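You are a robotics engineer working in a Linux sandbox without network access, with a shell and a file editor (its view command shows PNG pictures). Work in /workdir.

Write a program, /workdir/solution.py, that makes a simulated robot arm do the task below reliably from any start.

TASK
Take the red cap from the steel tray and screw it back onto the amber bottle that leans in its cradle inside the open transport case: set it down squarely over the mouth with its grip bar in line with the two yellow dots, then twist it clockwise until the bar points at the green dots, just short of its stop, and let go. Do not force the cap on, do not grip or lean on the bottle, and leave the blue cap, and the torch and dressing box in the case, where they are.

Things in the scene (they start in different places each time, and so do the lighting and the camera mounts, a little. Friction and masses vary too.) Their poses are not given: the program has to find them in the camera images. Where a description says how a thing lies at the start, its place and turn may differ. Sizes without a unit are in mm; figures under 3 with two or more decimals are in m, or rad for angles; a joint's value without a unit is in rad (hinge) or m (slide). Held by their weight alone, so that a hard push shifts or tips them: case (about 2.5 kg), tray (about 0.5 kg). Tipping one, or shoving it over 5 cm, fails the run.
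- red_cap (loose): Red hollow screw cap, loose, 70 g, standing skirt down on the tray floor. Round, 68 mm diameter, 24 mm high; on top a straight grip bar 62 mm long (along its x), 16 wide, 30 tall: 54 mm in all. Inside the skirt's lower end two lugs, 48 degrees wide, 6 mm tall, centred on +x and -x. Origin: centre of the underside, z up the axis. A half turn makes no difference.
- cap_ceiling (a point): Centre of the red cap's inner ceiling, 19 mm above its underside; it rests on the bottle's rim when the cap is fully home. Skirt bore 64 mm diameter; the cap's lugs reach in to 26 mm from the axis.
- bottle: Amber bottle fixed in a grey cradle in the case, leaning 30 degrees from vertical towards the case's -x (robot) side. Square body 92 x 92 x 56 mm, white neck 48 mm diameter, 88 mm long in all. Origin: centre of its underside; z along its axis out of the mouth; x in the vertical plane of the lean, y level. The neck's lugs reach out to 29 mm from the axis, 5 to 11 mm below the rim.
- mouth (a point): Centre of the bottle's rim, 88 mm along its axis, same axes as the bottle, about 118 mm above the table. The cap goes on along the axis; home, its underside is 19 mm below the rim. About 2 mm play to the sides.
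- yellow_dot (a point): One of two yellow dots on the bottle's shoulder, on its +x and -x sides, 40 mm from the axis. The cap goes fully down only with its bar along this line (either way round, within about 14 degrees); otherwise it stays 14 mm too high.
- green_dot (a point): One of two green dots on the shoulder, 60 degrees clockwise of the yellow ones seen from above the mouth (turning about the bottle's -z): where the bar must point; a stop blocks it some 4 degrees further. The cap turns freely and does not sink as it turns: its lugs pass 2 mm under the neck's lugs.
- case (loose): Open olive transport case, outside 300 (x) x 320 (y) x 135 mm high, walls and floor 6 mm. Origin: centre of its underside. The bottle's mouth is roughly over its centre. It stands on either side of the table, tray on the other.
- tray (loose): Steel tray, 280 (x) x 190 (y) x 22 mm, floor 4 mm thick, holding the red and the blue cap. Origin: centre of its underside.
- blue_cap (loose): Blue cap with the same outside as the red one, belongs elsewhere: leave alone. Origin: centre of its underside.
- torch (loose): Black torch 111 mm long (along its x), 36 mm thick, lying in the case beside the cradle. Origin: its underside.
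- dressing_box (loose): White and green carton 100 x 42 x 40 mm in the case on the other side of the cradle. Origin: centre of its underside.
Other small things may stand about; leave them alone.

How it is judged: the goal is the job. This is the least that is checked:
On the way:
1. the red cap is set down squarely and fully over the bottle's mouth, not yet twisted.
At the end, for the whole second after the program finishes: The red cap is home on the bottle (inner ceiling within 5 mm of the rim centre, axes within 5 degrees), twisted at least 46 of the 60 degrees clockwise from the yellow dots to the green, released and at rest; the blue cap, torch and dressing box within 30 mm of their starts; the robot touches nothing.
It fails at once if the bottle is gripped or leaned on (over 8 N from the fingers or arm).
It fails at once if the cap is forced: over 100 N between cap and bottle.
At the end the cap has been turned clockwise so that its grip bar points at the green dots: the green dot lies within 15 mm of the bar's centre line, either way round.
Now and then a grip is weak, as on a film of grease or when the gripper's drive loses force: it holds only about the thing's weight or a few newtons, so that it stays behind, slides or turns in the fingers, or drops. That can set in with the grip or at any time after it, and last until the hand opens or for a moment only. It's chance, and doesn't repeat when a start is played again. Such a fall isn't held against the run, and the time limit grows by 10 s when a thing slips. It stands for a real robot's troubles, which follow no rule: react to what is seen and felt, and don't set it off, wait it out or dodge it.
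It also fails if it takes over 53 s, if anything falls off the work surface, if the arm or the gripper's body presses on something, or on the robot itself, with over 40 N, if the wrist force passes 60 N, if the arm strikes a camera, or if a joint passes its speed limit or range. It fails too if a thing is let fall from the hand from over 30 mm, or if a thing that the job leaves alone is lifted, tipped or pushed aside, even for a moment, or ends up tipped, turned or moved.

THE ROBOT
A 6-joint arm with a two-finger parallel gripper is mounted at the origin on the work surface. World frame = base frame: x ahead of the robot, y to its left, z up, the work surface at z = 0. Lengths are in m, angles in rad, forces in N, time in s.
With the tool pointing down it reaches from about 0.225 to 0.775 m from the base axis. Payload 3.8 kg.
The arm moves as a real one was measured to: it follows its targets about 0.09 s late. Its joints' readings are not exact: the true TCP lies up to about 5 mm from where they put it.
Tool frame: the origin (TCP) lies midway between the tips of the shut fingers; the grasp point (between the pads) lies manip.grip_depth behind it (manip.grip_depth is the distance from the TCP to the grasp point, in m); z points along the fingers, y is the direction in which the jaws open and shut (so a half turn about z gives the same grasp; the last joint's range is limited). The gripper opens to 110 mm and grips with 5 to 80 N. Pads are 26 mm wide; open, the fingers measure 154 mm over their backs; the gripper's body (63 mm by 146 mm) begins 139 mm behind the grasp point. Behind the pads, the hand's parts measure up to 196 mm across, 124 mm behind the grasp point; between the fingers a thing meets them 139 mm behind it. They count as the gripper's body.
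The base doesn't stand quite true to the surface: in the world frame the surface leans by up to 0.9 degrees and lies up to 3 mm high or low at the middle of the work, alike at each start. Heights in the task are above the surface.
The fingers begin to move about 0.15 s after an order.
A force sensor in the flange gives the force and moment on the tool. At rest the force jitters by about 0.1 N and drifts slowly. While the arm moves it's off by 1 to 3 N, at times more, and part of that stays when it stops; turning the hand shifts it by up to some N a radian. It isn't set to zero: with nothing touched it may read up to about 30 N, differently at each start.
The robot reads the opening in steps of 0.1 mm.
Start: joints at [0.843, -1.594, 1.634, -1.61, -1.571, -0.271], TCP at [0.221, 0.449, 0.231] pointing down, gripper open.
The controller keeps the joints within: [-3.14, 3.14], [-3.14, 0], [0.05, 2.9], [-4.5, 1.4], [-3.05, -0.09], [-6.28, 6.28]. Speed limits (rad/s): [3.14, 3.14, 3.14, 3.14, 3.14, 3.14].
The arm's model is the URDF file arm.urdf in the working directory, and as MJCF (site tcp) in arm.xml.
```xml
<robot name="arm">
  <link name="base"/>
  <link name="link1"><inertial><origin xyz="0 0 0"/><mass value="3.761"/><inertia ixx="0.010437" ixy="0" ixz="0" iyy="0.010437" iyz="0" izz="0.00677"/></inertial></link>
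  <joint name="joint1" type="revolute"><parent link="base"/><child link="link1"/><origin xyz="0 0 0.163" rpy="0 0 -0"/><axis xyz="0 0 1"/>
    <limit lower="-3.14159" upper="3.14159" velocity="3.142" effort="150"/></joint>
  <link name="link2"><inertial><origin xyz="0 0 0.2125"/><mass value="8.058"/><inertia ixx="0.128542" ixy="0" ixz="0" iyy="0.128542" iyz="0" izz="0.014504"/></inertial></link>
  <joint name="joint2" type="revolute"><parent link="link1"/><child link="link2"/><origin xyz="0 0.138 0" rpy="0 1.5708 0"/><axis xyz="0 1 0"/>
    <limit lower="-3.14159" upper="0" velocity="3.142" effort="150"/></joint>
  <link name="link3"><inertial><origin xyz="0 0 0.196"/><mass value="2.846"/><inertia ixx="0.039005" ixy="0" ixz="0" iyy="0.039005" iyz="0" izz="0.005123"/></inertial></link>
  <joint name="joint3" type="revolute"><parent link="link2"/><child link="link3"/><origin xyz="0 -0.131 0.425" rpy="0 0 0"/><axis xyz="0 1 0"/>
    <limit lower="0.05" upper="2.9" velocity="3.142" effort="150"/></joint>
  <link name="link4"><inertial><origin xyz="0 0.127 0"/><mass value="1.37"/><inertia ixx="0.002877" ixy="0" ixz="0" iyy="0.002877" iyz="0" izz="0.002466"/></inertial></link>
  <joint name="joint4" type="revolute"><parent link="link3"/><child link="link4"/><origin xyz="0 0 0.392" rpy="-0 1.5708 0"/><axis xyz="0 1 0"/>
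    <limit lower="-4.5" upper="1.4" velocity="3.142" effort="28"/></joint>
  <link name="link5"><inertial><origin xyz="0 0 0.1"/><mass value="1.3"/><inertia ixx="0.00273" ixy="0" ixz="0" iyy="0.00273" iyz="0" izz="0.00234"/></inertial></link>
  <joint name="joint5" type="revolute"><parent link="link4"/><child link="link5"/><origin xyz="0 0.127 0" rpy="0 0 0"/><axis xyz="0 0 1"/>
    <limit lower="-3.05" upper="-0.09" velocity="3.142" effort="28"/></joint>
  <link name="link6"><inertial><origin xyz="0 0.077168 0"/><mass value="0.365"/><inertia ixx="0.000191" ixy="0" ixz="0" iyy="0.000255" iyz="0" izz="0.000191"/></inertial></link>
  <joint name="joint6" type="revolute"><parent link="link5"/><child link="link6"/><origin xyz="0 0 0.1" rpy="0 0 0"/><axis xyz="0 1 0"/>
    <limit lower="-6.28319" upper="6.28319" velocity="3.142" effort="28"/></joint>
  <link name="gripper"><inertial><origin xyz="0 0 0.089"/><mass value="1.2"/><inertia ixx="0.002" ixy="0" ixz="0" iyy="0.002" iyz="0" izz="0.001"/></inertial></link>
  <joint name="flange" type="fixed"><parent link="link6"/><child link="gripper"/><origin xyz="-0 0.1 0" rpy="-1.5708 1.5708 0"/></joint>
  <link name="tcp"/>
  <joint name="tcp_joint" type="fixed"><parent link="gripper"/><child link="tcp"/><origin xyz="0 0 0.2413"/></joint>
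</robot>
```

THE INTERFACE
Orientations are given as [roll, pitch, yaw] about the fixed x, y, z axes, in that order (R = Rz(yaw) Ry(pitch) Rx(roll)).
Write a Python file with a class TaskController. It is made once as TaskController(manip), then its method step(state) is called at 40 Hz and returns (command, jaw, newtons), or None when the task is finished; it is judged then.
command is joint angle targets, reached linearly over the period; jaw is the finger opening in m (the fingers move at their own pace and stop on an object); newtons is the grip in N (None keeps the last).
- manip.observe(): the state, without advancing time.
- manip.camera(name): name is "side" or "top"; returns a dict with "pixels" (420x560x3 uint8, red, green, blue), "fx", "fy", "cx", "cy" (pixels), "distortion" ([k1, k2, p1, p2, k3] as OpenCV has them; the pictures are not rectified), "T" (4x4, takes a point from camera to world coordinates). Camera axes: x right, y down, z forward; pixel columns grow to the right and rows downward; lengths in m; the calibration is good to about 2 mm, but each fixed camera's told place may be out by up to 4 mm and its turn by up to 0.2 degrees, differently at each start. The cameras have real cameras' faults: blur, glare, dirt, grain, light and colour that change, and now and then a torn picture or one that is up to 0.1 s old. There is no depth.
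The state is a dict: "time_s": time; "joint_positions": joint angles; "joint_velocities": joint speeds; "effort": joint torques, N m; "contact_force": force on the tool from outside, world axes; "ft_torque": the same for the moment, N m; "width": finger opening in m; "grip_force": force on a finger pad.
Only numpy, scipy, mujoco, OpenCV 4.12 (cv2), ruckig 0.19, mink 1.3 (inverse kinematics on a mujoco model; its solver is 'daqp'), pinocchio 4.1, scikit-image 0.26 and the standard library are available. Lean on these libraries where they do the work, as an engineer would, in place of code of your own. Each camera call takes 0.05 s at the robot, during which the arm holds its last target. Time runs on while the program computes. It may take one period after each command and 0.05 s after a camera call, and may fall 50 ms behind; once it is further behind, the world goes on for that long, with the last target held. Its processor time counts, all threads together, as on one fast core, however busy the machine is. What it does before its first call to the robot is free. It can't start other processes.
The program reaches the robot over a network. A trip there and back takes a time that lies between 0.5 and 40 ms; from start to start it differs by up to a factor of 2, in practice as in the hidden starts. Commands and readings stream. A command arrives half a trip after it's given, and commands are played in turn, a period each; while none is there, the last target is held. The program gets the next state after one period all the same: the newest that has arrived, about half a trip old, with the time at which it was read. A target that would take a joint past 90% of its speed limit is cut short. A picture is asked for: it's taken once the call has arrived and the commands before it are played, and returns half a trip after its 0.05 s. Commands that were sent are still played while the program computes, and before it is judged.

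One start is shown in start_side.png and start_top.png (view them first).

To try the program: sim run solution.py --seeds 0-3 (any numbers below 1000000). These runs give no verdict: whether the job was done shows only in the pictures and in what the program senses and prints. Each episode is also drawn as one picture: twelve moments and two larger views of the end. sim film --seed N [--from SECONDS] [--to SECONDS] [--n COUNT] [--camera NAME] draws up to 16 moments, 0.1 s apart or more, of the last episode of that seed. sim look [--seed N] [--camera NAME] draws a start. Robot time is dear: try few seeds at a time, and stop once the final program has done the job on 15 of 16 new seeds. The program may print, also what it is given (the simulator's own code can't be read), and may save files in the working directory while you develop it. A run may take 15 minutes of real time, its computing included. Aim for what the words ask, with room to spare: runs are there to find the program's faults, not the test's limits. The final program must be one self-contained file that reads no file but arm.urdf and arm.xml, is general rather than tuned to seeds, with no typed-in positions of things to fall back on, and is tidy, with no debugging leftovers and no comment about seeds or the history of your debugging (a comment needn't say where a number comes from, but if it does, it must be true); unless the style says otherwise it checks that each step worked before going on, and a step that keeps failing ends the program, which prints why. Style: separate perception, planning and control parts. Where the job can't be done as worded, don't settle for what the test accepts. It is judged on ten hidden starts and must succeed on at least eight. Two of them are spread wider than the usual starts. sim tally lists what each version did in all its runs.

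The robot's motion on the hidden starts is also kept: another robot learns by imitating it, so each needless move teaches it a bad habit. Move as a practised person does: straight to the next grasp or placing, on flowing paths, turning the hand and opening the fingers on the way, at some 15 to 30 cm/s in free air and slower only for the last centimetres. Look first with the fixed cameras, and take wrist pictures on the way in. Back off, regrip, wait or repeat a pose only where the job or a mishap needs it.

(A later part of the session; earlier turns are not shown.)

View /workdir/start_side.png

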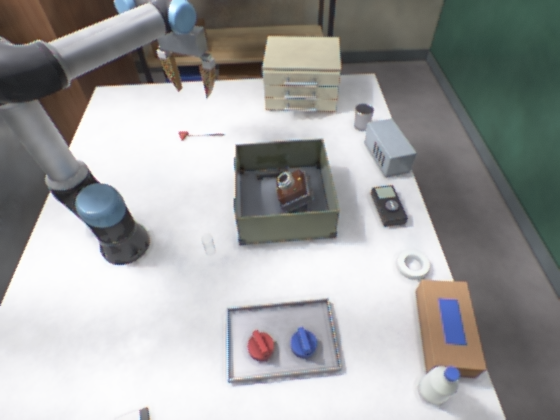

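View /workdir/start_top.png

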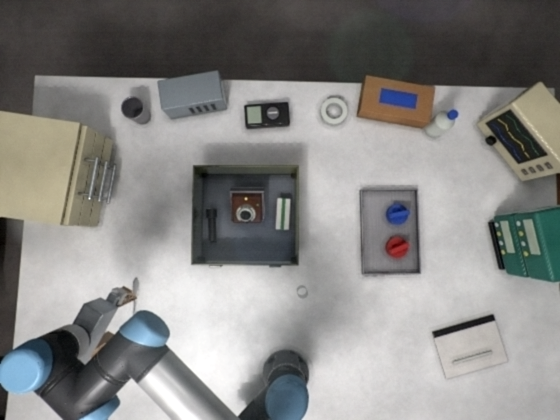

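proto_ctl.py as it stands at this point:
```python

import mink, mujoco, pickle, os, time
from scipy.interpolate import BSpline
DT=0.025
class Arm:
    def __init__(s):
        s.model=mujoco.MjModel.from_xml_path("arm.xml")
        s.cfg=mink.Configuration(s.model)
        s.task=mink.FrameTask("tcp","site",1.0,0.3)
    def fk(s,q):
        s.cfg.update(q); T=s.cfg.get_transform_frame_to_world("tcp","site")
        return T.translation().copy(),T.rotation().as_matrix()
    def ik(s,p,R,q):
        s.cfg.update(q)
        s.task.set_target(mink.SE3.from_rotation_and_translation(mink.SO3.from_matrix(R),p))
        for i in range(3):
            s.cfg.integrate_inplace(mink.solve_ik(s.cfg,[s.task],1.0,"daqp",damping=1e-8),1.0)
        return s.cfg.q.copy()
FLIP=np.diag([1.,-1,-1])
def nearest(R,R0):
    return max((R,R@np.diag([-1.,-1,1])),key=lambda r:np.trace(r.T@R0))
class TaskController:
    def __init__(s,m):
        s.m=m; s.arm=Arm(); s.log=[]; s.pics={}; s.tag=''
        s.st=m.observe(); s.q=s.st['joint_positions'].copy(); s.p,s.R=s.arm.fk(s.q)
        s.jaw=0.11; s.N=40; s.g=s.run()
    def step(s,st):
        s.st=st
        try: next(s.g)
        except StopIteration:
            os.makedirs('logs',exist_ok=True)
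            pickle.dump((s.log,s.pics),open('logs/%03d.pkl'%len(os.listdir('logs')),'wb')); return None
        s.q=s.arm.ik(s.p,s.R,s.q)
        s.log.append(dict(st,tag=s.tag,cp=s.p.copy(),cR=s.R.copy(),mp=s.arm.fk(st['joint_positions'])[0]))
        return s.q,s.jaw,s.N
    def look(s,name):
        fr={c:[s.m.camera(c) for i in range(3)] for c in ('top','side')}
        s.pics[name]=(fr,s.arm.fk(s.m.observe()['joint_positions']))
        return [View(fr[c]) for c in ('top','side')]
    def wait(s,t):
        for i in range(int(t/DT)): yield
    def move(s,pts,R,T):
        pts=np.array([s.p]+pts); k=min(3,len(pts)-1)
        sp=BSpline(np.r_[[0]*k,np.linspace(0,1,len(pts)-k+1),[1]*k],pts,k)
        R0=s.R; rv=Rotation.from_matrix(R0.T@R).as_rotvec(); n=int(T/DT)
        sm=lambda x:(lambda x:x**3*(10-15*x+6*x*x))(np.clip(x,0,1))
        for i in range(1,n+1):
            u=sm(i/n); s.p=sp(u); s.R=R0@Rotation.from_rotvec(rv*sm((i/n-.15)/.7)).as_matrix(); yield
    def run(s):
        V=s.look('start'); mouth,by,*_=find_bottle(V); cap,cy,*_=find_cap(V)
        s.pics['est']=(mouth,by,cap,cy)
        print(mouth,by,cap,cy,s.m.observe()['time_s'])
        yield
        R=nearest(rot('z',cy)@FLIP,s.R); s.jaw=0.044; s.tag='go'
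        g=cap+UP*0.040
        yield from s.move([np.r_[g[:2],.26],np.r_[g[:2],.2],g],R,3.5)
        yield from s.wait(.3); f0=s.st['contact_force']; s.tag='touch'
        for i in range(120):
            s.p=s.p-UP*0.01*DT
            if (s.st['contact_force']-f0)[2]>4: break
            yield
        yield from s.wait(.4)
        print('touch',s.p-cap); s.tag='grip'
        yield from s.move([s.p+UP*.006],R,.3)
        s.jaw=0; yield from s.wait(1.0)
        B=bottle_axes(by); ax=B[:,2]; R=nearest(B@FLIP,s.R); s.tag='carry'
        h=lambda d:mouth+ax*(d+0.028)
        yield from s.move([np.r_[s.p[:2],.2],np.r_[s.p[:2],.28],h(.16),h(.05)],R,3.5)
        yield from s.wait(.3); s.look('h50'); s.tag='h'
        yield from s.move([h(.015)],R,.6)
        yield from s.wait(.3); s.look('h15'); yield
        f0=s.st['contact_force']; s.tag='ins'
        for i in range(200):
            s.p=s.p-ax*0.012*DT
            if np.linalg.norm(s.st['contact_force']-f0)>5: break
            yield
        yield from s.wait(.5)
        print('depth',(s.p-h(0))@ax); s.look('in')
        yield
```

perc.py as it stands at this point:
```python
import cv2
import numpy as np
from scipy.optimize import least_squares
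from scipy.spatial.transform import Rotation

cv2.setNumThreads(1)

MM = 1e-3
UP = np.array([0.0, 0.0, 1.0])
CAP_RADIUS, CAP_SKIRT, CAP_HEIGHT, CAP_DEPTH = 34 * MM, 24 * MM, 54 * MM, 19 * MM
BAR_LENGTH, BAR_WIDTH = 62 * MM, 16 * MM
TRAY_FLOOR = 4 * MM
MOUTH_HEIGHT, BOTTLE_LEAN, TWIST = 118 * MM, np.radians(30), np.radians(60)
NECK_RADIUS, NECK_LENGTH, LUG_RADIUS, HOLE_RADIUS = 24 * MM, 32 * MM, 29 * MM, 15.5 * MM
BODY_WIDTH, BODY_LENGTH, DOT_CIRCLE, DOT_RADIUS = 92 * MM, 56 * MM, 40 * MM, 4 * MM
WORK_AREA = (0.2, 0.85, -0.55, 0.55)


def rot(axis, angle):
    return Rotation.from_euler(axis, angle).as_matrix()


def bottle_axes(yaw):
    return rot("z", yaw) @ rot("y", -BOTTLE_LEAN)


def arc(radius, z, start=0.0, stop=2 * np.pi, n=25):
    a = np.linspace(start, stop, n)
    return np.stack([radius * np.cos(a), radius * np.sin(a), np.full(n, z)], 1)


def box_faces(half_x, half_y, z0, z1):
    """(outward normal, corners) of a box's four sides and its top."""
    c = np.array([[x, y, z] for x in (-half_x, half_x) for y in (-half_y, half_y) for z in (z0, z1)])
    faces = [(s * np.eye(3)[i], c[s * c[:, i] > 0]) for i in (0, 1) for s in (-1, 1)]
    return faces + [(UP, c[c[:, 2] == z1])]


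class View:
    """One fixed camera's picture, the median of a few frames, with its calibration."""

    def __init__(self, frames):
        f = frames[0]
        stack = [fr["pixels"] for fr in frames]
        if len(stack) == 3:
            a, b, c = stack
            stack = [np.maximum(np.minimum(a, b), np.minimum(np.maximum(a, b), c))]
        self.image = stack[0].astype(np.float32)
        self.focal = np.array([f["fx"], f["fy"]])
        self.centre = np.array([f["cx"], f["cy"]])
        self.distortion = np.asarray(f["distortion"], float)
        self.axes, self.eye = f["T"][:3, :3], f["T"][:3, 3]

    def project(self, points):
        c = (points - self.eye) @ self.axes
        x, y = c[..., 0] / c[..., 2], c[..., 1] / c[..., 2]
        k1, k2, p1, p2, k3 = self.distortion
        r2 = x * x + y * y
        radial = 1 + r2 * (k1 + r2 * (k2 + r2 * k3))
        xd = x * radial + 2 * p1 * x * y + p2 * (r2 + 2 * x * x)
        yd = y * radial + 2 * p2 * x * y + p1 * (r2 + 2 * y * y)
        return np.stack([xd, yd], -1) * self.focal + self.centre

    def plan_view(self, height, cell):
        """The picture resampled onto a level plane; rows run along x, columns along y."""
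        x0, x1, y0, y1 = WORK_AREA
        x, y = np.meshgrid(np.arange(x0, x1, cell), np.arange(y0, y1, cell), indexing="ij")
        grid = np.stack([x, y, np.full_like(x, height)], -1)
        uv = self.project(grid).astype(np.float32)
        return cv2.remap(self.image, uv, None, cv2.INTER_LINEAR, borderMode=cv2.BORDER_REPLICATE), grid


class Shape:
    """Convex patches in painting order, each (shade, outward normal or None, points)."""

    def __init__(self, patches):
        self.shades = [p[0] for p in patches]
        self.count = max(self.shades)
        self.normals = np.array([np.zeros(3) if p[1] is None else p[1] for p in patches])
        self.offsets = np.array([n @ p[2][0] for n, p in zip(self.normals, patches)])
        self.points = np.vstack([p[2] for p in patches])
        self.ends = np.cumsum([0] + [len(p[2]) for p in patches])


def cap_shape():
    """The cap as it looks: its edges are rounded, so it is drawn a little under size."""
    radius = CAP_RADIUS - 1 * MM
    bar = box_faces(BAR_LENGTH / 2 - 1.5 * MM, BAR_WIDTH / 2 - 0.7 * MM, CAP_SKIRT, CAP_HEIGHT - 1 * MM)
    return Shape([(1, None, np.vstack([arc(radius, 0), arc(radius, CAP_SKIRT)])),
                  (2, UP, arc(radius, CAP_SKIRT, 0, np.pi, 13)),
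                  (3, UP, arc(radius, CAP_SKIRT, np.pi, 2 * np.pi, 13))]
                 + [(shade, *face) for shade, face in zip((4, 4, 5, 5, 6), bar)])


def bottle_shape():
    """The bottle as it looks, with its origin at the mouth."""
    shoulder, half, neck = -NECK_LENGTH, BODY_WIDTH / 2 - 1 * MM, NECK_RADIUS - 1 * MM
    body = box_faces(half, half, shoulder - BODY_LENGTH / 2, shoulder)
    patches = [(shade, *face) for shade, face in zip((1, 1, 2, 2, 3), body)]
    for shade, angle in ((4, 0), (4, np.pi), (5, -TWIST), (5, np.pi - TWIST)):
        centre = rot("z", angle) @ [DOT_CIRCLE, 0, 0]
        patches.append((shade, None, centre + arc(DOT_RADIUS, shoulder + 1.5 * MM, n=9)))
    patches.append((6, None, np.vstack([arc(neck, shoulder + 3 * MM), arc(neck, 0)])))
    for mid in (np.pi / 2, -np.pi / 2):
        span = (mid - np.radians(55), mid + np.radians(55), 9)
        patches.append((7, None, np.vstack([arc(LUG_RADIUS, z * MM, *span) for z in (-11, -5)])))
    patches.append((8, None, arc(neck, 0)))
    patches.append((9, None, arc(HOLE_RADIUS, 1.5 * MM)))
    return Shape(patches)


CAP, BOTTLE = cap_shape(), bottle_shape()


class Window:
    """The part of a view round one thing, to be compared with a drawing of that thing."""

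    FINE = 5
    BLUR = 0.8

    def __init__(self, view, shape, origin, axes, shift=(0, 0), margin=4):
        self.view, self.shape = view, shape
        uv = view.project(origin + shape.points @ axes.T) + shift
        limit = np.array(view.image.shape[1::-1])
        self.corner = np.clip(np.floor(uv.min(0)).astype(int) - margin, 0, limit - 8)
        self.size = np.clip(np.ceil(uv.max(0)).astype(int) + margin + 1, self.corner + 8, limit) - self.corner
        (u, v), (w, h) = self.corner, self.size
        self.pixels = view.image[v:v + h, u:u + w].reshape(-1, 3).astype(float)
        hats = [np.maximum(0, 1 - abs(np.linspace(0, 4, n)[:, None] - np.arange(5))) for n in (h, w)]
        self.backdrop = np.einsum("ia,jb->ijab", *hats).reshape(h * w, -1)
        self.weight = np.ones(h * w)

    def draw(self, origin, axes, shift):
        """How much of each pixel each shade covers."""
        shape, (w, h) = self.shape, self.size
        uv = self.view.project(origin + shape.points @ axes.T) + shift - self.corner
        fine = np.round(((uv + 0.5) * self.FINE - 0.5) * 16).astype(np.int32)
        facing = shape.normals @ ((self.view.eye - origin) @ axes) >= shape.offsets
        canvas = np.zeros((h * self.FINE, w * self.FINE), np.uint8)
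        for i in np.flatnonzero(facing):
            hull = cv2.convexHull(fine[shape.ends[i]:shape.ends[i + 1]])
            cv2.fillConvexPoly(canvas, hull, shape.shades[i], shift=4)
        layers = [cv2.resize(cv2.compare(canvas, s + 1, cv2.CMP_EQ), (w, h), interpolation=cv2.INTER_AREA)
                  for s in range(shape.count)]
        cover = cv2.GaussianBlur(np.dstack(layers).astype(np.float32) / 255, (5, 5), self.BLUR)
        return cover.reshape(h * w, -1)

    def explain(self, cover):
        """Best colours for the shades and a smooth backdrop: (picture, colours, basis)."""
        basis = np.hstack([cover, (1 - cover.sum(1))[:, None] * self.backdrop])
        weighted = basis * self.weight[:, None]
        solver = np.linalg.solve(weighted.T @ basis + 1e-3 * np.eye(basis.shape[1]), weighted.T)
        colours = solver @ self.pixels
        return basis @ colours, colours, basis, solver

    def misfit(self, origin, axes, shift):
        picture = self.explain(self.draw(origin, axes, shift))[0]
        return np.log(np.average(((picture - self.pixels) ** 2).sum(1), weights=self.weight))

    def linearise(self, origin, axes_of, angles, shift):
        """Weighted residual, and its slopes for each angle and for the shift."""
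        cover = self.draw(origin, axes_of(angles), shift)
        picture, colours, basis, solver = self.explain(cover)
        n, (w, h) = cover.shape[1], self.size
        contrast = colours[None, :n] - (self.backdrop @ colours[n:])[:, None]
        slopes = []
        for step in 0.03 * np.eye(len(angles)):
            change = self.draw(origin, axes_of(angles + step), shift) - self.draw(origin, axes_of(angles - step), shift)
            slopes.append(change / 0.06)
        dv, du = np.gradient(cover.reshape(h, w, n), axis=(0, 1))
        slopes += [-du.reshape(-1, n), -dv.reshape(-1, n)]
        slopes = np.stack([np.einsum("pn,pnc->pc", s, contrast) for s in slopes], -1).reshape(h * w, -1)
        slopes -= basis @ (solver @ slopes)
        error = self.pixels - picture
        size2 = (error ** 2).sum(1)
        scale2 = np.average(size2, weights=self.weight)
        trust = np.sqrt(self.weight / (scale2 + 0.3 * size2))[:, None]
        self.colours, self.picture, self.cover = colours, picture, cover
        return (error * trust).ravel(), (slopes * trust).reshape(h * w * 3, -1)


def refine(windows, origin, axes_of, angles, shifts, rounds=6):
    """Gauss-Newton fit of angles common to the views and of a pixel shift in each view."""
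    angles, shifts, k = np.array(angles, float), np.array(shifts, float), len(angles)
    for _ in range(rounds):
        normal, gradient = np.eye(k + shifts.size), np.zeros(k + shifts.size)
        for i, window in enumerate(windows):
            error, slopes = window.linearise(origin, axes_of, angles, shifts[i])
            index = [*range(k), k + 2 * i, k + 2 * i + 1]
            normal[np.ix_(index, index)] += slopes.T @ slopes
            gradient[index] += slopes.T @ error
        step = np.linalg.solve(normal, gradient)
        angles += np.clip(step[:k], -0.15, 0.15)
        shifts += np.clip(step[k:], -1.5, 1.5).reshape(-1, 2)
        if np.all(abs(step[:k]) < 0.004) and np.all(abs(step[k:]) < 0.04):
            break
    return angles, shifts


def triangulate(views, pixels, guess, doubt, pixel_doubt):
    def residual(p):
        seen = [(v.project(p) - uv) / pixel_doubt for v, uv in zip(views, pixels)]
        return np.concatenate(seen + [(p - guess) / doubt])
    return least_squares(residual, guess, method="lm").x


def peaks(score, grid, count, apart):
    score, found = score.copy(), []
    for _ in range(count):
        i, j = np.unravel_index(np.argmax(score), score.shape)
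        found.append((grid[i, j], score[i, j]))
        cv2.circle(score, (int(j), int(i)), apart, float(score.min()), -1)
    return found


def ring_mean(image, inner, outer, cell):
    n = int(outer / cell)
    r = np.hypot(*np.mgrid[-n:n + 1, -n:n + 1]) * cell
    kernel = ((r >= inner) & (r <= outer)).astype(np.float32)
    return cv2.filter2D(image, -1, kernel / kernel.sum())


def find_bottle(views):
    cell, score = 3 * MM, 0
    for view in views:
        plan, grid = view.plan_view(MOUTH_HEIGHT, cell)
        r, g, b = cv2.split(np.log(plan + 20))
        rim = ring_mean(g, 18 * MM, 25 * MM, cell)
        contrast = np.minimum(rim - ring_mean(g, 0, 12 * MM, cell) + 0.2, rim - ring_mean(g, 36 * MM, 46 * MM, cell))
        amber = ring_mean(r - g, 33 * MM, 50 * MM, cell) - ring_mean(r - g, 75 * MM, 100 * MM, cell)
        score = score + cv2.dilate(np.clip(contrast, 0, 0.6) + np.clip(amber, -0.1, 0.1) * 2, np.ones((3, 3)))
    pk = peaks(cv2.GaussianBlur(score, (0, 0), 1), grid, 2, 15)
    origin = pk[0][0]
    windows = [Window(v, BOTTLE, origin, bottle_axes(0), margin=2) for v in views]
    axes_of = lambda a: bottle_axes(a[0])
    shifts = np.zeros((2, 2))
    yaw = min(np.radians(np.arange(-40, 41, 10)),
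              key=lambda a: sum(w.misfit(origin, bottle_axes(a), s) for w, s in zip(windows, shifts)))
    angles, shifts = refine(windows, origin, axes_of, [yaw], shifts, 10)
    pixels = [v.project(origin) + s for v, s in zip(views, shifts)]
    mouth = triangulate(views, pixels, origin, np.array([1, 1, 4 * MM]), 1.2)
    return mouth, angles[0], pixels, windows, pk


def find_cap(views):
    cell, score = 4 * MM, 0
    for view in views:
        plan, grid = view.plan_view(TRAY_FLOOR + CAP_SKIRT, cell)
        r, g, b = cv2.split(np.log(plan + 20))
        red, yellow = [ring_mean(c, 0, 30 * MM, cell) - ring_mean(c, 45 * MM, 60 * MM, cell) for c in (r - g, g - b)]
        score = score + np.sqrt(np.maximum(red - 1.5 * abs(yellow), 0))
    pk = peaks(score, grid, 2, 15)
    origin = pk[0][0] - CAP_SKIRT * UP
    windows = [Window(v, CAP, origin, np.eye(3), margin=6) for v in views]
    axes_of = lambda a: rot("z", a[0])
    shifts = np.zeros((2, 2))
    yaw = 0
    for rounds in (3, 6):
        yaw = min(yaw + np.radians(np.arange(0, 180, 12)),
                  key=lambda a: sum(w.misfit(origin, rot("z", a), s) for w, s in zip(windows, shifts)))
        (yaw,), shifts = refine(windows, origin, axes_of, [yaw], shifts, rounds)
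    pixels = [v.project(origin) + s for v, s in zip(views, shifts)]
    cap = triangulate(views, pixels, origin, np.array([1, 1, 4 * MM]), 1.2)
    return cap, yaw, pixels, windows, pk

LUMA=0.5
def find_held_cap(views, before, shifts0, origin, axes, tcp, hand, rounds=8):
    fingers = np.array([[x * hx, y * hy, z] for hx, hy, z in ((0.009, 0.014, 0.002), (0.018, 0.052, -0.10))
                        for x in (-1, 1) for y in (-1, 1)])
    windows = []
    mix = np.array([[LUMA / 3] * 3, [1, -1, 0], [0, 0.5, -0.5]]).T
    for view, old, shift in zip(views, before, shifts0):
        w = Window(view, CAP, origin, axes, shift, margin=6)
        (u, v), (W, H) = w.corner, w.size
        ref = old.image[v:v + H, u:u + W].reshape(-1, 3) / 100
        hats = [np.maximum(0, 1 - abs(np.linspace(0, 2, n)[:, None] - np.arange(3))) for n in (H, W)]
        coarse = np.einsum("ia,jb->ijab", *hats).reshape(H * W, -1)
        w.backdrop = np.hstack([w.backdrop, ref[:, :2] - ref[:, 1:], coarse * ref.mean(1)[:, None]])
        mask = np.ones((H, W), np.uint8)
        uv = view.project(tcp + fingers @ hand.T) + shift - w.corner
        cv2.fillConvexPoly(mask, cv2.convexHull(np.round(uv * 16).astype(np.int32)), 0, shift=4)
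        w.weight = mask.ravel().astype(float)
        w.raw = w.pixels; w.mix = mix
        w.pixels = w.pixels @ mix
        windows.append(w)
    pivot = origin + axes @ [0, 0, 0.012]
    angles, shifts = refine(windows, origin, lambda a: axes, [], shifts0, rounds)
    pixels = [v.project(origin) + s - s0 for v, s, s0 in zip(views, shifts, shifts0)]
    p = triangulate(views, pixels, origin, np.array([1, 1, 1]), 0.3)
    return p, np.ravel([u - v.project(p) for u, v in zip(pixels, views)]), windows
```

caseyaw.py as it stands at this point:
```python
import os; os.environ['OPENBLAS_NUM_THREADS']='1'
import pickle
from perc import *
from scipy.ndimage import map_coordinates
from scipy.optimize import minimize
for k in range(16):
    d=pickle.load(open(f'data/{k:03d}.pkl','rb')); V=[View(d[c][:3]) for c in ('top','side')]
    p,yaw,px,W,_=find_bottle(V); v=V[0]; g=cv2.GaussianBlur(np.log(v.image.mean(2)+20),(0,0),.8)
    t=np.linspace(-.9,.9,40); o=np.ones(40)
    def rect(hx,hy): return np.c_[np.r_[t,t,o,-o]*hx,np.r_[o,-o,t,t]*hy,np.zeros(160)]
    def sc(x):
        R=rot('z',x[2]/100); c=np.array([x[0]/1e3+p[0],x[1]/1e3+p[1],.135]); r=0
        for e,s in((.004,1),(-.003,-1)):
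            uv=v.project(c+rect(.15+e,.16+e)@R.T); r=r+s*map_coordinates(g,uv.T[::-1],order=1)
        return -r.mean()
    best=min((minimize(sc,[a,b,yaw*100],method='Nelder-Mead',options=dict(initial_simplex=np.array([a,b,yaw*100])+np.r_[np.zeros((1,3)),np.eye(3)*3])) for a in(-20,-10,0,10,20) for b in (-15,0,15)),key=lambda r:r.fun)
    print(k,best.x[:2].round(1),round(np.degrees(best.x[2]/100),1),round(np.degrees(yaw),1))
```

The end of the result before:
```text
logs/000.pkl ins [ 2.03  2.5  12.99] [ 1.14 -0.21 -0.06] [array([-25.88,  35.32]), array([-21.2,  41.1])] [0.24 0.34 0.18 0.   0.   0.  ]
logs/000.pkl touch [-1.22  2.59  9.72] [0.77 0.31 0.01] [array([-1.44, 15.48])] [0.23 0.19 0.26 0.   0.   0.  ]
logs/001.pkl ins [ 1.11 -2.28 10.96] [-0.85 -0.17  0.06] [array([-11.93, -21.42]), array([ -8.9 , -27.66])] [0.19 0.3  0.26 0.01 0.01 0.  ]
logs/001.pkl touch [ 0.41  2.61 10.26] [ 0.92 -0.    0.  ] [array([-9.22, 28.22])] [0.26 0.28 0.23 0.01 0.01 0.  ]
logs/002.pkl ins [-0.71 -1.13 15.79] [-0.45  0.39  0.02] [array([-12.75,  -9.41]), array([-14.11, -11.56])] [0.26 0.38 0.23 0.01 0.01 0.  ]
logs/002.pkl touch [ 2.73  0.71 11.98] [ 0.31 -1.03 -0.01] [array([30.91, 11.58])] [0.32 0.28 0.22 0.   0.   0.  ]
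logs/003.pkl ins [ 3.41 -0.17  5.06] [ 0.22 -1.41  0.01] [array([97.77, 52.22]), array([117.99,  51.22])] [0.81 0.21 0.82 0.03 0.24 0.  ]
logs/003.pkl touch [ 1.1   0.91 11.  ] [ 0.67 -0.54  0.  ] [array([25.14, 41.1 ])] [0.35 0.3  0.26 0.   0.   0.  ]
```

```bash
cd /workdir; python - <<'E'
s=open('proto_ctl.py').read()
a=s.index("        g=cap+UP*0.040")
s=s[:a]+'''        g=np.r_[cap[:2],0.032]
        yield from s.move([np.r_[g[:2],.26],np.r_[g[:2],.2],g],R,3.5)
        s.tag='grip'; s.jaw=0; yield from s.wait(.5)
        B=bottle_axes(by); ax=B[:,2]; R=nearest(B@FLIP,s.R); s.tag='carry'
        h=lambda d:mouth+ax*(d+0.028)
        yield from s.move([np.r_[s.p[:2],.2],np.r_[s.p[:2],.28],h(.16),h(.075)],R,3.2)
        s.tag='h'; yield from s.wait(.15); s.look('h75')
        if s.st['width']<.008: print('LOST'); yield from s.wait(.5); s.look('lost'); return
        yield from s.move([h(.05)],R,.4)
        yield from s.wait(.15); V2=s.look('h50')
        tcp,Rh=s.pics['h50'][1]; o=tcp+Rh[:,2]*.028
        s0=np.array([u-v.project(mouth) for u,v in zip(px,V)])
        global LUMA; LUMA=1.5
        p,res,W=find_held_cap(V2,V,s0,o,Rh@FLIP,tcp,Rh); e=(p-o)@B; print('vis',e*1e3); e[2]=0
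        yield from s.move([h(.028)-B@e],R,.5)
        yield from s.wait(.15); s.look('h28')
        def push(d,v,lim,n):
            f0=np.mean([l['contact_force'] for l in s.log[-4:]],0)
            for i in range(int(n/v/DT)):
                s.p=s.p+d*v*DT
                yield
                f=-(s.st['contact_force']-f0)@d
                if f>lim: break
            return (s.arm.fk(s.st['joint_positions'])[0]-h(0))@B*1e3
        for k,(dx,dy) in enumerate([(0,0),(3,0),(-3,0),(0,3.5),(0,-3.5),(6,0),(-6,0),(3,3),(3,-3),(-3,3),(-3,-3)]):
            s.tag='pre'; yield from s.move([h(.005)-B@e+B@[dx*MM,dy*MM,0]],R,.45); yield from s.wait(.1)
            s.tag='ins%d'%k; z=yield from push(-ax,.015,4,.032); yield from s.wait(.3); print('try',dx,dy,z)
            if z[2]<-12: break
            s.tag='pre'; yield from s.move([(s.p-ax*((s.p-h(.005))@ax))],R,.3)
        else: return
        s.tag='probe'; yield from s.move([s.p+ax*.003],R,.2); yield from s.wait(.15)
        c=z.copy()
        for i in (0,1):
            r=[]
            for sg in (1,-1):
                p0=s.p.copy(); r.append((yield from push(B[:,i]*sg,.006,3,.009))[i]); yield from s.move([s.p-B[:,i]*sg*.002],R,.2); yield from s.wait(.15)
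            c[i]=np.mean(r); print('walls',r)
            yield from s.move([s.p+B[:,i]*(c[i]*MM-(s.p-h(0))@B[:,i])],R,.25); yield from s.wait(.15)
        truth=-c; truth[2]-=19.3; print('truth',truth); s.pics['truth']=truth
        yield from s.move([h(0)+B@c*MM+ax*.0005],R,.25); yield from s.wait(.2)
        s.tag='twist'; R0=s.R; t0=s.st['ft_torque']; f0=s.st['contact_force']
        for i in range(81):
            s.R=B@rot('z',-TWIST*(1-np.cos(i/80*np.pi))/2)@B.T@R0
            f=(s.st['contact_force']-f0)@B; f=np.sign(f)*np.maximum(abs(f)-2,0); s.p=s.p+B@f*.0012*DT
            yield
        yield from s.wait(.2); s.tag='open'; s.jaw=.04; yield from s.wait(.4)
        yield from s.move([s.p+ax*.07],s.R,.8); yield from s.wait(.15); s.look('end'); yield
'''
s=s.replace("mouth,by,*_=","mouth,by,px,*_=").replace("'logs/%03d.pkl'%len(os.listdir('logs'))","'logs/%d.pkl'%(s.pics['est'][0][0]*1e6)")
open('proto_ctl.py','w').write(s)
E
mv logs logs0; cat perc.py proto_ctl.py > proto.py; sim run proto.py --seeds 0-11 | grep -v drawn
```

```text
seed 0: ran (23.81 s, 0.44 s of it while the program computed)
  peaks (forces smoothed over 0.04 s; joint_speed as a share of its limit): {'wrist_N': 15.0, 'joint_speed': 0.71}
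  printed:
    [0.49873728 0.21791489 0.11739708] -0.24968946746683063 [ 0.61006073 -0.23479046  0.00332248] 1.0249898919902014 0.7667
    vis [ 7.61633119 -0.41751983  1.3564096 ]
    try 0 0 [ -7.70746255   0.44791064 -21.10992942]
    walls [np.float64(-4.4582527238370515), np.float64(-8.897024158275533)]
    walls [np.float64(3.21937357736775), np.float64(-2.2048697485843234)]
    truth [ 6.67763844 -0.50725191  1.80992942]
seed 1: ran (23.27 s, 0.59 s of it while the program computed)
  peaks (forces smoothed over 0.04 s; joint_speed as a share of its limit): {'wrist_N': 14.86, 'joint_speed': 0.72}
  printed:
    [ 0.54239417 -0.17888563  0.11535404] 0.21604076948909026 [0.44935637 0.2879183  0.0012527 ] 2.677198434602386 0.8583
    vis [-5.26194676 -0.01196279 -6.70829949]
    try 0 0 [  5.19457368  -0.02655064 -12.47007464]
    walls [np.float64(7.962751361771428), np.float64(3.1151115226145834)]
    walls [np.float64(2.532061282610092), np.float64(-2.942948207129399)]
    truth [-5.53893144  0.20544346 -6.82992536]
seed 2: ran (23.86 s, 0.54 s of it while the program computed)
  peaks (forces smoothed over 0.04 s; joint_speed as a share of its limit): {'wrist_N': 16.41, 'joint_speed': 0.61}
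  printed:
    [0.4691722 0.0948724 0.1184693] -0.20055841558496196 [ 0.57498047 -0.25205091  0.0051322 ] 2.2991351369490816 0.8167
    vis [ 1.88440457 -0.16476249  1.09933315]
    try 0 0 [ -1.94793575   0.16845183 -19.86630361]
    walls [np.float64(1.4856368008847398), np.float64(-3.3216315381558212)]
    walls [np.float64(2.32338998378687), np.float64(-2.9199209943481943)]
    truth [0.91799737 0.29826551 0.56630361]
seed 3: ran (23.52 s, 0.61 s of it while the program computed)
  peaks (forces smoothed over 0.04 s; joint_speed as a share of its limit): {'wrist_N': 15.3, 'joint_speed': 0.46}
  printed:
    [ 0.50340225 -0.24799287  0.11935454] 0.03967150631197594 [0.64595885 0.16385102 0.00297462] 1.2576798679651189 0.8667
    vis [ 6.85345963 -3.9246698   0.33235201]
    try 0 0 [ -6.95053268   3.95200631 -14.38196238]
    walls [np.float64(-3.2870869569327494), np.float64(-7.913992963846421)]
    walls [np.float64(6.4806325341604065), np.float64(1.1757493307022338)]
    truth [ 5.60053996 -3.82819093 -4.91803762]
seed 4: ran (24.03 s, 0.41 s of it while the program computed)
  peaks (forces smoothed over 0.04 s; joint_speed as a share of its limit): {'wrist_N': 11.88, 'joint_speed': 0.58}
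  printed:
    [0.64101883 0.09014063 0.117708  ] -0.21055220349521436 [ 0.48427016 -0.31078058  0.00393143] 2.9618970517675836 0.725
    vis [ 3.0660297  -3.14562437  3.45492317]
    try 0 0 [ -3.21328684   3.17444756 -24.91140622]
    walls [np.float64(-0.7784459247751925), np.float64(-4.463634227406096)]
    walls [np.float64(8.15442069919169), np.float64(2.913778711509746)]
    truth [ 2.62104008 -5.53409971  5.61140622]
seed 5: ran (23.61 s, 0.84 s of it while the program computed)
  peaks (forces smoothed over 0.04 s; joint_speed as a share of its limit): {'wrist_N': 16.49, 'joint_speed': 0.7}
  printed:
    [ 0.52585853 -0.30776341  0.11847497] -0.10546509388476592 [0.58359575 0.30375855 0.0032786 ] 2.5201594285420454 1.075
    vis [-7.87364169 -2.25154118 -3.90306803]
    try 0 0 [  7.8416064    2.23346837 -13.22540689]
    walls [np.float64(11.218024340668315), np.float64(6.695718710473457)]
    walls [np.float64(4.9175521181769835), np.float64(-0.4604221809054788)]
    truth [-8.95687153 -2.22856497 -6.07459311]
seed 6: ran (34.99 s, 0.86 s of it while the program computed)
  peaks (forces smoothed over 0.04 s; joint_speed as a share of its limit): {'wrist_N': 16.03, 'joint_speed': 0.89}
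  printed:
    [ 0.57900062 -0.29688324  0.12027747] 0.18236917240377323 [0.38466448 0.27272855 0.00368137] 1.7857976178519752 0.85
    vis [-2.1946853   2.10215371  9.58784254]
    try 0 0 [ 2.51874149 -2.13656905 -1.44004893]
    try 3 0 [ 5.17588423 -2.14060008 -2.32713092]
    try -3 0 [-0.90205806 -2.07959528  2.11537324]
    try 0 3.5 [ 2.63450177  1.36016971 -2.882421  ]
    try 0 -3.5 [ 2.55799647 -5.57244368 -1.43559265]
    try 6 0 [ 7.92814392 -2.14909086 -2.3496703 ]
    try -6 0 [-3.88773075 -2.09362641  2.4960647 ]
    try 3 3 [  5.15406318   0.91747379 -16.24143623]
    walls [np.float64(8.309214717350539), np.float64(4.357463658785973)]
    walls [np.float64(5.4366061522214535), np.float64(0.03771944438201969)]
    truth [-6.33333919 -2.7371628  -3.05856377]
seed 7: ran (23.61 s, 0.64 s of it while the program computed)
  peaks (forces smoothed over 0.04 s; joint_speed as a share of its limit): {'wrist_N': 13.43, 'joint_speed': 0.46}
  printed:
    [ 0.54862159 -0.21387327  0.11963268] -0.12883930079632758 [0.64419129 0.27126744 0.00352937] 0.4005863276031729 0.9
    vis [ 4.24467166 -3.38755971  1.90352812]
    try 0 0 [ -4.35097072   3.39352151 -15.13389449]
    walls [np.float64(-0.7155645158450423), np.float64(-5.129751167020924)]
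    walls [np.float64(5.735503612500648), np.float64(0.24872147522619403)]
    truth [ 2.92265784 -2.99211254 -4.16610551]
seed 8: ran (24.04 s, 0.46 s of it while the program computed)
  peaks (forces smoothed over 0.04 s; joint_speed as a share of its limit): {'wrist_N': 13.0, 'joint_speed': 0.56}
  printed:
    [0.59679471 0.18163149 0.11613523] 0.14033421679616578 [ 0.5086511  -0.30163809  0.0031863 ] 0.25068306038501514 0.6583
    vis [ 4.03720942 -5.20565297  0.71343448]
    try 0 0 [ -4.11432829   5.20158424 -23.35211285]
    walls [np.float64(-1.5120119085689592), np.float64(-5.591475679853067)]
    walls [np.float64(9.63474744528007), np.float64(4.314830503694928)]
    truth [ 3.55174379 -6.97478897  4.05211285]
seed 9: ran (23.18 s, 0.66 s of it while the program computed)
  peaks (forces smoothed over 0.04 s; joint_speed as a share of its limit): {'wrist_N': 15.82, 'joint_speed': 0.89}
  printed:
    [ 0.52218555 -0.28542246  0.11902751] 0.1379049714178714 [0.44897603 0.23588032 0.00367911] 5.079444924803743 0.9167
    vis [-4.80435436 -1.28234716 -3.29566851]
    try 0 0 [  4.7959669    1.23402746 -14.68907032]
    walls [np.float64(7.451012582949269), np.float64(3.164598881390731)]
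    walls [np.float64(3.236295752426539), np.float64(-2.1440290262480923)]
    truth [-5.30780573 -0.54613336 -4.61092968]
seed 10: ran (24.37 s, 0.62 s of it while the program computed)
  peaks (forces smoothed over 0.04 s; joint_speed as a share of its limit): {'wrist_N': 15.1, 'joint_speed': 0.73}
  printed:
    [0.55729671 0.21551213 0.11940767] -0.1819797027664664 [ 0.46899534 -0.26405135  0.00522477] 2.67712368461131 0.9417
    vis [ 5.46821052 -1.17770868  6.07779051]
    try 0 0 [ -5.54379653   1.14978123 -25.270703  ]
    walls [np.float64(-2.9432109540884683), np.float64(-7.198177220125643)]
    walls [np.float64(5.456459157732961), np.float64(0.07143518758984857)]
    truth [ 5.07069409 -2.76394717  5.970703  ]
seed 11: ran (23.98 s, 0.49 s of it while the program computed)
  peaks (forces smoothed over 0.04 s; joint_speed as a share of its limit): {'wrist_N': 12.94, 'joint_speed': 0.5}
  printed:
    [0.50906559 0.24561803 0.11813873] -0.23239152244137984 [ 0.5827967  -0.16405243  0.00445176] 1.8573184808898735 0.8167
    vis [-0.83399068 -2.01157504  4.71200692]
    try 0 0 [  0.68363337   1.98187236 -23.05517932]
    walls [np.float64(3.4901563300179177), np.float64(-0.48230904124138446)]
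    walls [np.float64(6.357075090518106), np.float64(1.0942377717259988)]
    truth [-1.50392364 -3.72565643  3.75517932]
12 run
```

```bash
cd /workdir; python - <<'E'
s=open('perc.py').read()
s=s.replace("solver = np.linalg.solve(weighted.T @ basis + 1e-3 * np.eye(basis.shape[1]), weighted.T)",
"""normal, n = weighted.T @ basis + 1e-3 * np.eye(basis.shape[1]), cover.shape[1]
        normal[:n, :n] += self.alike * (np.eye(n) - 1 / n)
        solver = np.linalg.solve(normal, weighted.T)""").replace("    FINE = 5\n","    FINE = 5\n    alike = 0\n")
a=s.index('LUMA=0.5')
s=s[:a]+'''O=dict(luma=1.5,alike=0,tip=(9,14,2),base=(18,52),blur=.8,ref=1,margin=6,yb=.5,shape=None,sq=0)
def find_held_cap(views, before, shifts0, origin, axes, tcp, hand, rounds=10):
    fingers = MM*np.array([[x * hx, y * hy, z] for hx, hy, z in (O['tip'], (*O['base'], -100))
                        for x in (-1, 1) for y in (-1, 1)])
    windows = []
    mix = np.array([[O['luma'] / 3] * 3, [1, -1, 0], [0, O['yb'], -O['yb']]]).T
    for view, old, shift in zip(views, before, shifts0):
        w = Window(view, O['shape'] or CAP, origin, axes, shift, margin=O['margin']); w.alike=O['alike']; w.BLUR=O['blur']
        (u, v), (W, H) = w.corner, w.size
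        ref = old.image[v:v + H, u:u + W].reshape(-1, 3) / 100
        hats = [np.maximum(0, 1 - abs(np.linspace(0, 2, n)[:, None] - np.arange(3))) for n in (H, W)]
        coarse = np.einsum("ia,jb->ijab", *hats).reshape(H * W, -1)
        if O['ref']: w.backdrop = np.hstack([w.backdrop, ref[:, :2] - ref[:, 1:], coarse * ref.mean(1)[:, None]])
        mask = np.ones((H, W), np.uint8)
        uv = view.project(tcp + fingers @ hand.T) + shift - w.corner
        cv2.fillConvexPoly(mask, cv2.convexHull(np.round(uv * 16).astype(np.int32)), 0, shift=4)
        w.weight = mask.ravel().astype(float)
        w.raw = w.pixels; w.mix = mix
        w.pixels = w.pixels @ mix
        windows.append(w)
    angles, shifts = refine(windows, origin, lambda a: axes, [], shifts0, rounds)
    pixels = [v.project(origin) + s - s0 for v, s, s0 in zip(views, shifts, shifts0)]
    p = triangulate(views, pixels, origin, np.array([1, 1, 1]), 0.3)
    return p, np.ravel([u - v.project(p) for u, v in zip(pixels, views)]), windows
'''
open('perc.py','w').write(s)
E
cat > th2.py <<'E'
import os; os.environ['OPENBLAS_NUM_THREADS']='1'
import pickle,glob,time,perc,sys
from perc import *
from multiprocessing import Pool
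np.set_printoptions(precision=1,suppress=True,linewidth=200)
D=[]
for f in sorted(glob.glob('logs/*')):
    log,pics=pickle.load(open(f,'rb')); vs=lambda n:[View(pics[n][0][c]) for c in('top','side')]
    V=vs('start'); m,yaw,px,_,_=find_bottle(V); s0=np.array([u-v.project(m) for u,v in zip(px,V)])
    D.append((V,s0,bottle_axes(yaw),pics['truth'],{n:(vs(n),)+pics[n][1] for n in('h75','h50','h28')}))
base=dict(O)
def ev(o,show=False):
    O.update(base); O.update(o); out=str(o)
    for n in ('h75','h50','h28'):
        E=[];T=[]
        for V,s0,B,tr,H in D:
            V2,tcp,R=H[n]; og=tcp+R[:,2]*.028
            p,res,W=find_held_cap(V2,V,s0,og,R@np.diag([1,-1,-1]),tcp,R)
            E.append((p-og)@B*1e3-tr); T.append(W)
        E=np.array(E); out+=f'\n   {n} mean {E.mean(0)} sd {E.std(0)} max {abs(E).max(0)}'
        if show: print(n,E.T)
    return out
if __name__=='__main__':
    for r in Pool(4).map(ev,eval(sys.argv[1])): print(r)
E
python th2.py "[dict(alike=a,luma=l) for a in (0,3,15,100) for l in (.3,.8,1.5)]"
cat > v3.py <<'E'
import pickle,glob
from perc import *
np.set_printoptions(precision=2,suppress=True,linewidth=200)
for f in sorted(glob.glob('logs/*'))[:5]:
    log,pics=pickle.load(open(f,'rb')); B=bottle_axes(pics['est'][1])
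    L=[l for l in log if l['tag'] in('twist','open')][:110]; print(f)
    for l in L[::10]: print(l['tag'],(l['cp']-L[0]['cp'])@B*1e3,(l['contact_force']-L[0]['contact_force'])@B,(l['ft_torque']-L[0]['ft_torque'])@B,l['width'],l['grip_force'])
for f in sorted(glob.glob('logs/*')):
    log,pics=pickle.load(open(f,'rb')); L=[l for l in log if l['tag'] not in ('go','grip','open')]
    print(f,[(min(l[k] for l in L),max(l[k] for l in L)) for k in('width','grip_force')])
E
python v3.py
```

```text
{'alike': 0, 'luma': 0.3}
   h75 mean [1.4 0.8 0.7] sd [0.6 0.5 2.4] max [2.8 1.6 7.5]
   h50 mean [1.4 1.  1.7] sd [1.1 0.5 3.9] max [ 3.7  2.2 10.7]
   h28 mean [1.9 0.9 2.6] sd [1.  1.1 4.1] max [ 3.2  3.3 15.2]
{'alike': 0, 'luma': 0.8}
   h75 mean [0.9 0.6 0.8] sd [0.8 0.7 2.4] max [1.9 1.8 7.3]
   h50 mean [1.1 0.7 1.4] sd [0.7 0.7 3. ] max [2.6 2.  8.2]
   h28 mean [1.8 0.4 2.3] sd [0.9 1.3 3.6] max [ 3.5  3.1 12.2]
{'alike': 0, 'luma': 1.5}
   h75 mean [0.4 0.6 0.6] sd [1.1 0.9 2.6] max [2.2 2.6 6.8]
   h50 mean [1.  0.9 1.9] sd [1.  1.6 4.1] max [ 4.   5.1 13.1]
   h28 mean [1.7 0.3 1.8] sd [0.9 1.7 2.8] max [3.6 3.5 8.4]
{'alike': 3, 'luma': 0.3}
   h75 mean [1.3 0.8 0.8] sd [0.6 0.4 2.3] max [2.7 1.6 7.2]
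   h50 mean [1.4 1.  1.9] sd [1.  0.5 3.8] max [ 3.4  2.1 10.8]
   h28 mean [1.8 0.9 2.8] sd [1.  1.1 4.2] max [ 3.   3.1 15.4]
{'alike': 3, 'luma': 0.8}
   h75 mean [0.9 0.7 0.9] sd [0.9 0.7 2.4] max [2.  2.  7.3]
   h50 mean [1.2 0.7 1.6] sd [0.6 0.7 2.9] max [2.6 2.  7.7]
   h28 mean [1.9 0.4 2.5] sd [1.  1.3 3.7] max [ 4.   3.1 12.7]
{'alike': 3, 'luma': 1.5}
   h75 mean [0.5 0.6 0.8] sd [1.2 1.  2.5] max [2.2 2.6 6.9]
   h50 mean [0.8 0.5 1.2] sd [0.4 1.  2.4] max [1.4 2.2 5.6]
   h28 mean [1.8 0.2 1.9] sd [1.  1.7 3.1] max [4.2 3.5 8.8]
{'alike': 15, 'luma': 0.3}
   h75 mean [1.1 0.9 0.8] sd [0.7 0.4 2.1] max [2.6 2.  6.3]
   h50 mean [1.2 1.  2. ] sd [0.9 0.6 3.5] max [3.  2.4 9.9]
   h28 mean [1.4 0.9 2.9] sd [1.  1.1 4. ] max [ 2.8  3.2 14.6]
{'alike': 15, 'luma': 0.8}
   h75 mean [0.9 0.7 1.1] sd [1.  0.6 2.3] max [2.2 2.  7.3]
   h50 mean [1.3 0.8 2. ] sd [0.6 0.7 2.8] max [2.6 2.2 7.7]
   h28 mean [1.8 0.5 2.8] sd [1.1 1.2 3.6] max [ 4.   2.9 12.6]
{'alike': 15, 'luma': 1.5}
   h75 mean [0.7 0.6 1.1] sd [1.3 0.9 2.6] max [2.2 2.6 7.3]
   h50 mean [1.  0.8 2.2] sd [0.5 1.4 3.4] max [1.9 4.1 9.8]
   h28 mean [1.9 0.2 2.4] sd [1.1 1.6 3.2] max [4.6 3.2 9.3]
{'alike': 100, 'luma': 0.3}
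   h75 mean [0.6 0.8 1.2] sd [0.9 1.2 1.7] max [2.5 2.9 4.1]
   h50 mean [-0.1  1.2  2.3] sd [3.  0.7 2.4] max [9.6 2.9 6.9]
   h28 mean [0.5 0.7 4. ] sd [0.8 2.1 3.7] max [ 1.6  5.5 12.8]
{'alike': 100, 'luma': 0.8}
   h75 mean [0.8 0.7 1.4] sd [1.1 0.6 1.9] max [2.6 1.9 6.5]
   h50 mean [1.1 0.7 2.4] sd [0.6 1.1 1.8] max [2.3 2.3 5.1]
   h28 mean [0.8 0.6 3.5] sd [1.2 2.  3.2] max [ 2.5  5.  11.3]
{'alike': 100, 'luma': 1.5}
   h75 mean [0.7 0.6 1.5] sd [1.4 0.9 2.5] max [2.3 2.6 7.1]
   h50 mean [1.  0.8 2.8] sd [0.9 1.3 3.1] max [2.5 4.  9.2]
   h28 mean [1.2 0.7 2.5] sd [1.5 1.4 3. ] max [3.6 2.7 8.5]
logs/469172.pkl
twist [0. 0. 0.] [0. 0. 0.] [0. 0. 0.] 0.013899 39.99728421558757
twist [0. 0. 0.] [ 0.11  0.15 -0.38] [-0.   -0.01  0.01] 0.013899 39.99748946067484
twist [0. 0. 0.] [ 0.18 -0.55 -0.78] [ 0.01 -0.01  0.  ] 0.013899 39.99703777824834
twist [0. 0. 0.] [ 0.42 -0.37 -1.  ] [ 0.01 -0.02  0.02] 0.013899 39.99729876943093
twist [0. 0. 0.] [ 0.52 -1.09 -0.91] [-0.01 -0.05  0.02] 0.013899 39.99698568139138
twist [ 0.   -0.48 -0.  ] [-0.53 -4.27 -0.34] [-1.44  0.06  0.09] 0.013899 39.99204791822194
twist [ 0.   -1.47 -0.  ] [ 0.18 -4.76 -0.43] [-1.6   0.33  0.1 ] 0.013899 39.990138941884936
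twist [-0.   -2.38  0.  ] [-0.74 -4.62 -0.93] [-1.54  0.54  0.12] 0.013899 39.9904262441126
twist [-0.06 -2.81  0.  ] [-2.68 -1.62 -0.39] [-0.39  1.31  0.2 ] 0.013899 39.98521388718633
open [-0.06 -2.81  0.  ] [-3.11 -1.9  -0.29] [-0.36  1.42  0.21] 0.013899 39.984684891181814
open [-0.06 -2.81  0.  ] [ 1.37 -0.57 -0.06] [-0.04 -0.25  0.07] 0.035821 0.0
logs/498737.pkl
twist [0. 0. 0.] [0. 0. 0.] [0. 0. 0.] 0.013899 39.993200926383
twist [0. 0. 0.] [-0.08  0.2  -0.51] [ 0.   -0.01 -0.  ] 0.013899 39.99300055196727
twist [0. 0. 0.] [-0.2   0.21  0.31] [ 0.01 -0.01 -0.01] 0.013899 39.992852483956085
twist [0. 0. 0.] [-1.46 -1.67 -1.24] [-0.05  0.01 -0.01] 0.013899 39.99258557398207
twist [0. 0. 0.] [-0.03 -1.1  -0.55] [-0.07 -0.05 -0.01] 0.013899 39.99237095267745
twist [-0.   -0.21  0.  ] [-1.57 -3.74 -0.9 ] [-0.11 -0.02 -0.02] 0.013899 39.99262819907017
twist [-0.   -0.57  0.  ] [-1.09 -3.53 -0.42] [-0.16 -0.02 -0.01] 0.013899 39.99288005905328
twist [-0.  -1.1  0. ] [-0.92 -3.67  0.12] [ 0.39 -0.19  0.02] 0.013899 39.99299357774362
twist [-0.   -1.12  0.  ] [-0.91 -1.06 -1.15] [ 0.85 -0.19  0.04] 0.013899 39.99239419385049
open [-0.   -1.12  0.  ] [-0.98 -1.11 -0.77] [ 0.84 -0.27  0.06] 0.013899 39.99104328295289
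open [-0.   -1.12  0.  ] [-1.44 -3.89  0.05] [-0.21 -0.18 -0.01] 0.036499 0.0
logs/503402.pkl
twist [0. 0. 0.] [0. 0. 0.] [0. 0. 0.] 0.013786 39.99565333760984
twist [0. 0. 0.] [ 0.13  0.02 -0.09] [ 0.01  0.01 -0.  ] 0.013786 39.99569566152786
twist [0. 0. 0.] [-0.53  0.3  -0.57] [ 0.02  0.01 -0.  ] 0.013786 39.99585333462164
twist [0. 0. 0.] [-0.29 -0.37 -0.39] [0.01 0.02 0.  ] 0.013786 39.99567313003354
twist [0. 0. 0.] [-0.7   0.54 -0.63] [0.5  0.07 0.01] 0.013786 39.99494818785024
twist [-0.    0.41  0.  ] [ 0.05  5.46 -0.14] [ 1.95 -0.16  0.07] 0.013899 39.991008321248955
twist [-0.   1.4  0. ] [ 1.26  4.62 -0.22] [ 2.09 -0.57  0.07] 0.013899 39.99027958876468
twist [-0.    2.44  0.  ] [ 0.62  5.01 -0.57] [ 1.96 -0.85  0.08] 0.013899 39.990327226105364
twist [0.04 2.76 0.  ] [ 2.46  1.92 -0.81] [ 0.85 -1.82  0.16] 0.013899 39.98774907877305
open [0.04 2.76 0.  ] [ 3.05  1.78 -0.8 ] [ 0.78 -1.87  0.17] 0.013899 39.98671167130283
open [0.04 2.76 0.  ] [-1.49 -0.37  0.92] [-0.   -0.11 -0.01] 0.036386 0.0
logs/509065.pkl
twist [0. 0. 0.] [0. 0. 0.] [0. 0. 0.] 0.013899 39.99951541540213
twist [0. 0. 0.] [-0.45 -0.33  0.52] [ 0.01 -0.03  0.  ] 0.013899 39.99921835273199
twist [0. 0. 0.] [0.11 0.28 0.33] [ 0.   -0.01  0.  ] 0.013899 39.99941163685435
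twist [0. 0. 0.] [ 0.08 -0.83  0.41] [-0.   -0.02 -0.02] 0.013899 39.99899872815149
twist [0. 0. 0.] [ 0.41 -1.18  0.28] [-0.   -0.02 -0.04] 0.013899 39.99861898537347
twist [0. 0. 0.] [-0.37 -1.28  0.  ] [-0.   -0.02 -0.05] 0.013899 39.99882684483964
twist [ 0.   -0.17 -0.  ] [-1.18 -2.79  1.52] [-0.77  0.2  -0.05] 0.013899 39.997867615475116
twist [ 0.   -0.79 -0.  ] [-1.4  -3.42  0.84] [-0.81  0.34 -0.06] 0.013899 39.997691018379555
twist [-0.05 -1.13 -0.  ] [-2.51 -1.89  0.76] [-0.2   0.65 -0.04] 0.013899 39.99785000540214
open [-0.05 -1.13 -0.  ] [-2.84 -1.89  1.25] [-0.14  0.73 -0.04] 0.013899 39.99776660284624
open [-0.05 -1.13 -0.  ] [ 0.03 -1.38  1.72] [-0.   -0.19 -0.08] 0.036386 0.0
logs/522185.pkl
twist [0. 0. 0.] [0. 0. 0.] [0. 0. 0.] 0.013899 39.99291548562269
twist [0. 0. 0.] [ 0.03 -0.08 -0.14] [-0.    0.    0.01] 0.013899 39.992939045891944
twist [0. 0. 0.] [-0.52  0.35 -1.39] [-0.01 -0.02  0.02] 0.013899 39.99273675519362
twist [0. 0. 0.] [ 0.83 -0.12 -0.53] [-0.01 -0.01  0.03] 0.013899 39.99260143556057
twist [0. 0. 0.] [ 0.5   0.18 -0.87] [-0.02  0.01  0.03] 0.013899 39.99237812973661
twist [0. 0. 0.] [ 0.18 -1.2  -1.18] [-0.11  0.01  0.05] 0.013899 39.99215888108665
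twist [-0.   -0.17  0.  ] [ 0.7  -3.86 -0.47] [-1.04  0.3   0.07] 0.013899 39.98987446246758
twist [ 0.   -0.74 -0.  ] [ 0.77 -4.05 -0.22] [-1.22  0.53  0.07] 0.013899 39.98864712923478
twist [ 0.  -1.1 -0. ] [-1.29 -1.51 -0.72] [-0.55  0.94  0.1 ] 0.013899 39.98787520125916
open [ 0.  -1.1 -0. ] [-1.33 -1.33 -1.13] [-0.39  1.06  0.11] 0.013899 39.98684035365763
open [ 0.  -1.1 -0. ] [ 1.43 -0.46 -0.42] [-0.02 -0.09  0.04] 0.036386 0.0
logs/469172.pkl [(0.013899, 0.110514), (0.0, 40.00924828622374)]
logs/498737.pkl [(0.013899, 0.110514), (0.0, 40.00654993742046)]
logs/503402.pkl [(0.013786, 0.110514), (0.0, 39.99967533862218)]
logs/509065.pkl [(0.013899, 0.110514), (0.0, 40.011138363479404)]
logs/522185.pkl [(0.013899, 0.110514), (0.0, 39.99907800676738)]
logs/525858.pkl [(0.013786, 0.110514), (0.0, 40.004758709814325)]
logs/542394.pkl [(0.013786, 0.110514), (0.0, 39.9441387477803)]
logs/548621.pkl [(0.013786, 0.110514), (0.0, 40.00566026092201)]
logs/557296.pkl [(0.013899, 0.110514), (0.0, 39.94400249620327)]
logs/579000.pkl [(0.013899, 0.110514), (0.0, 40.04100869111058)]
logs/596794.pkl [(0.013899, 0.110514), (0.0, 40.001502480213276)]
logs/641018.pkl [(0.013899, 0.110514), (0.0, 40.006673827310806)]
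```

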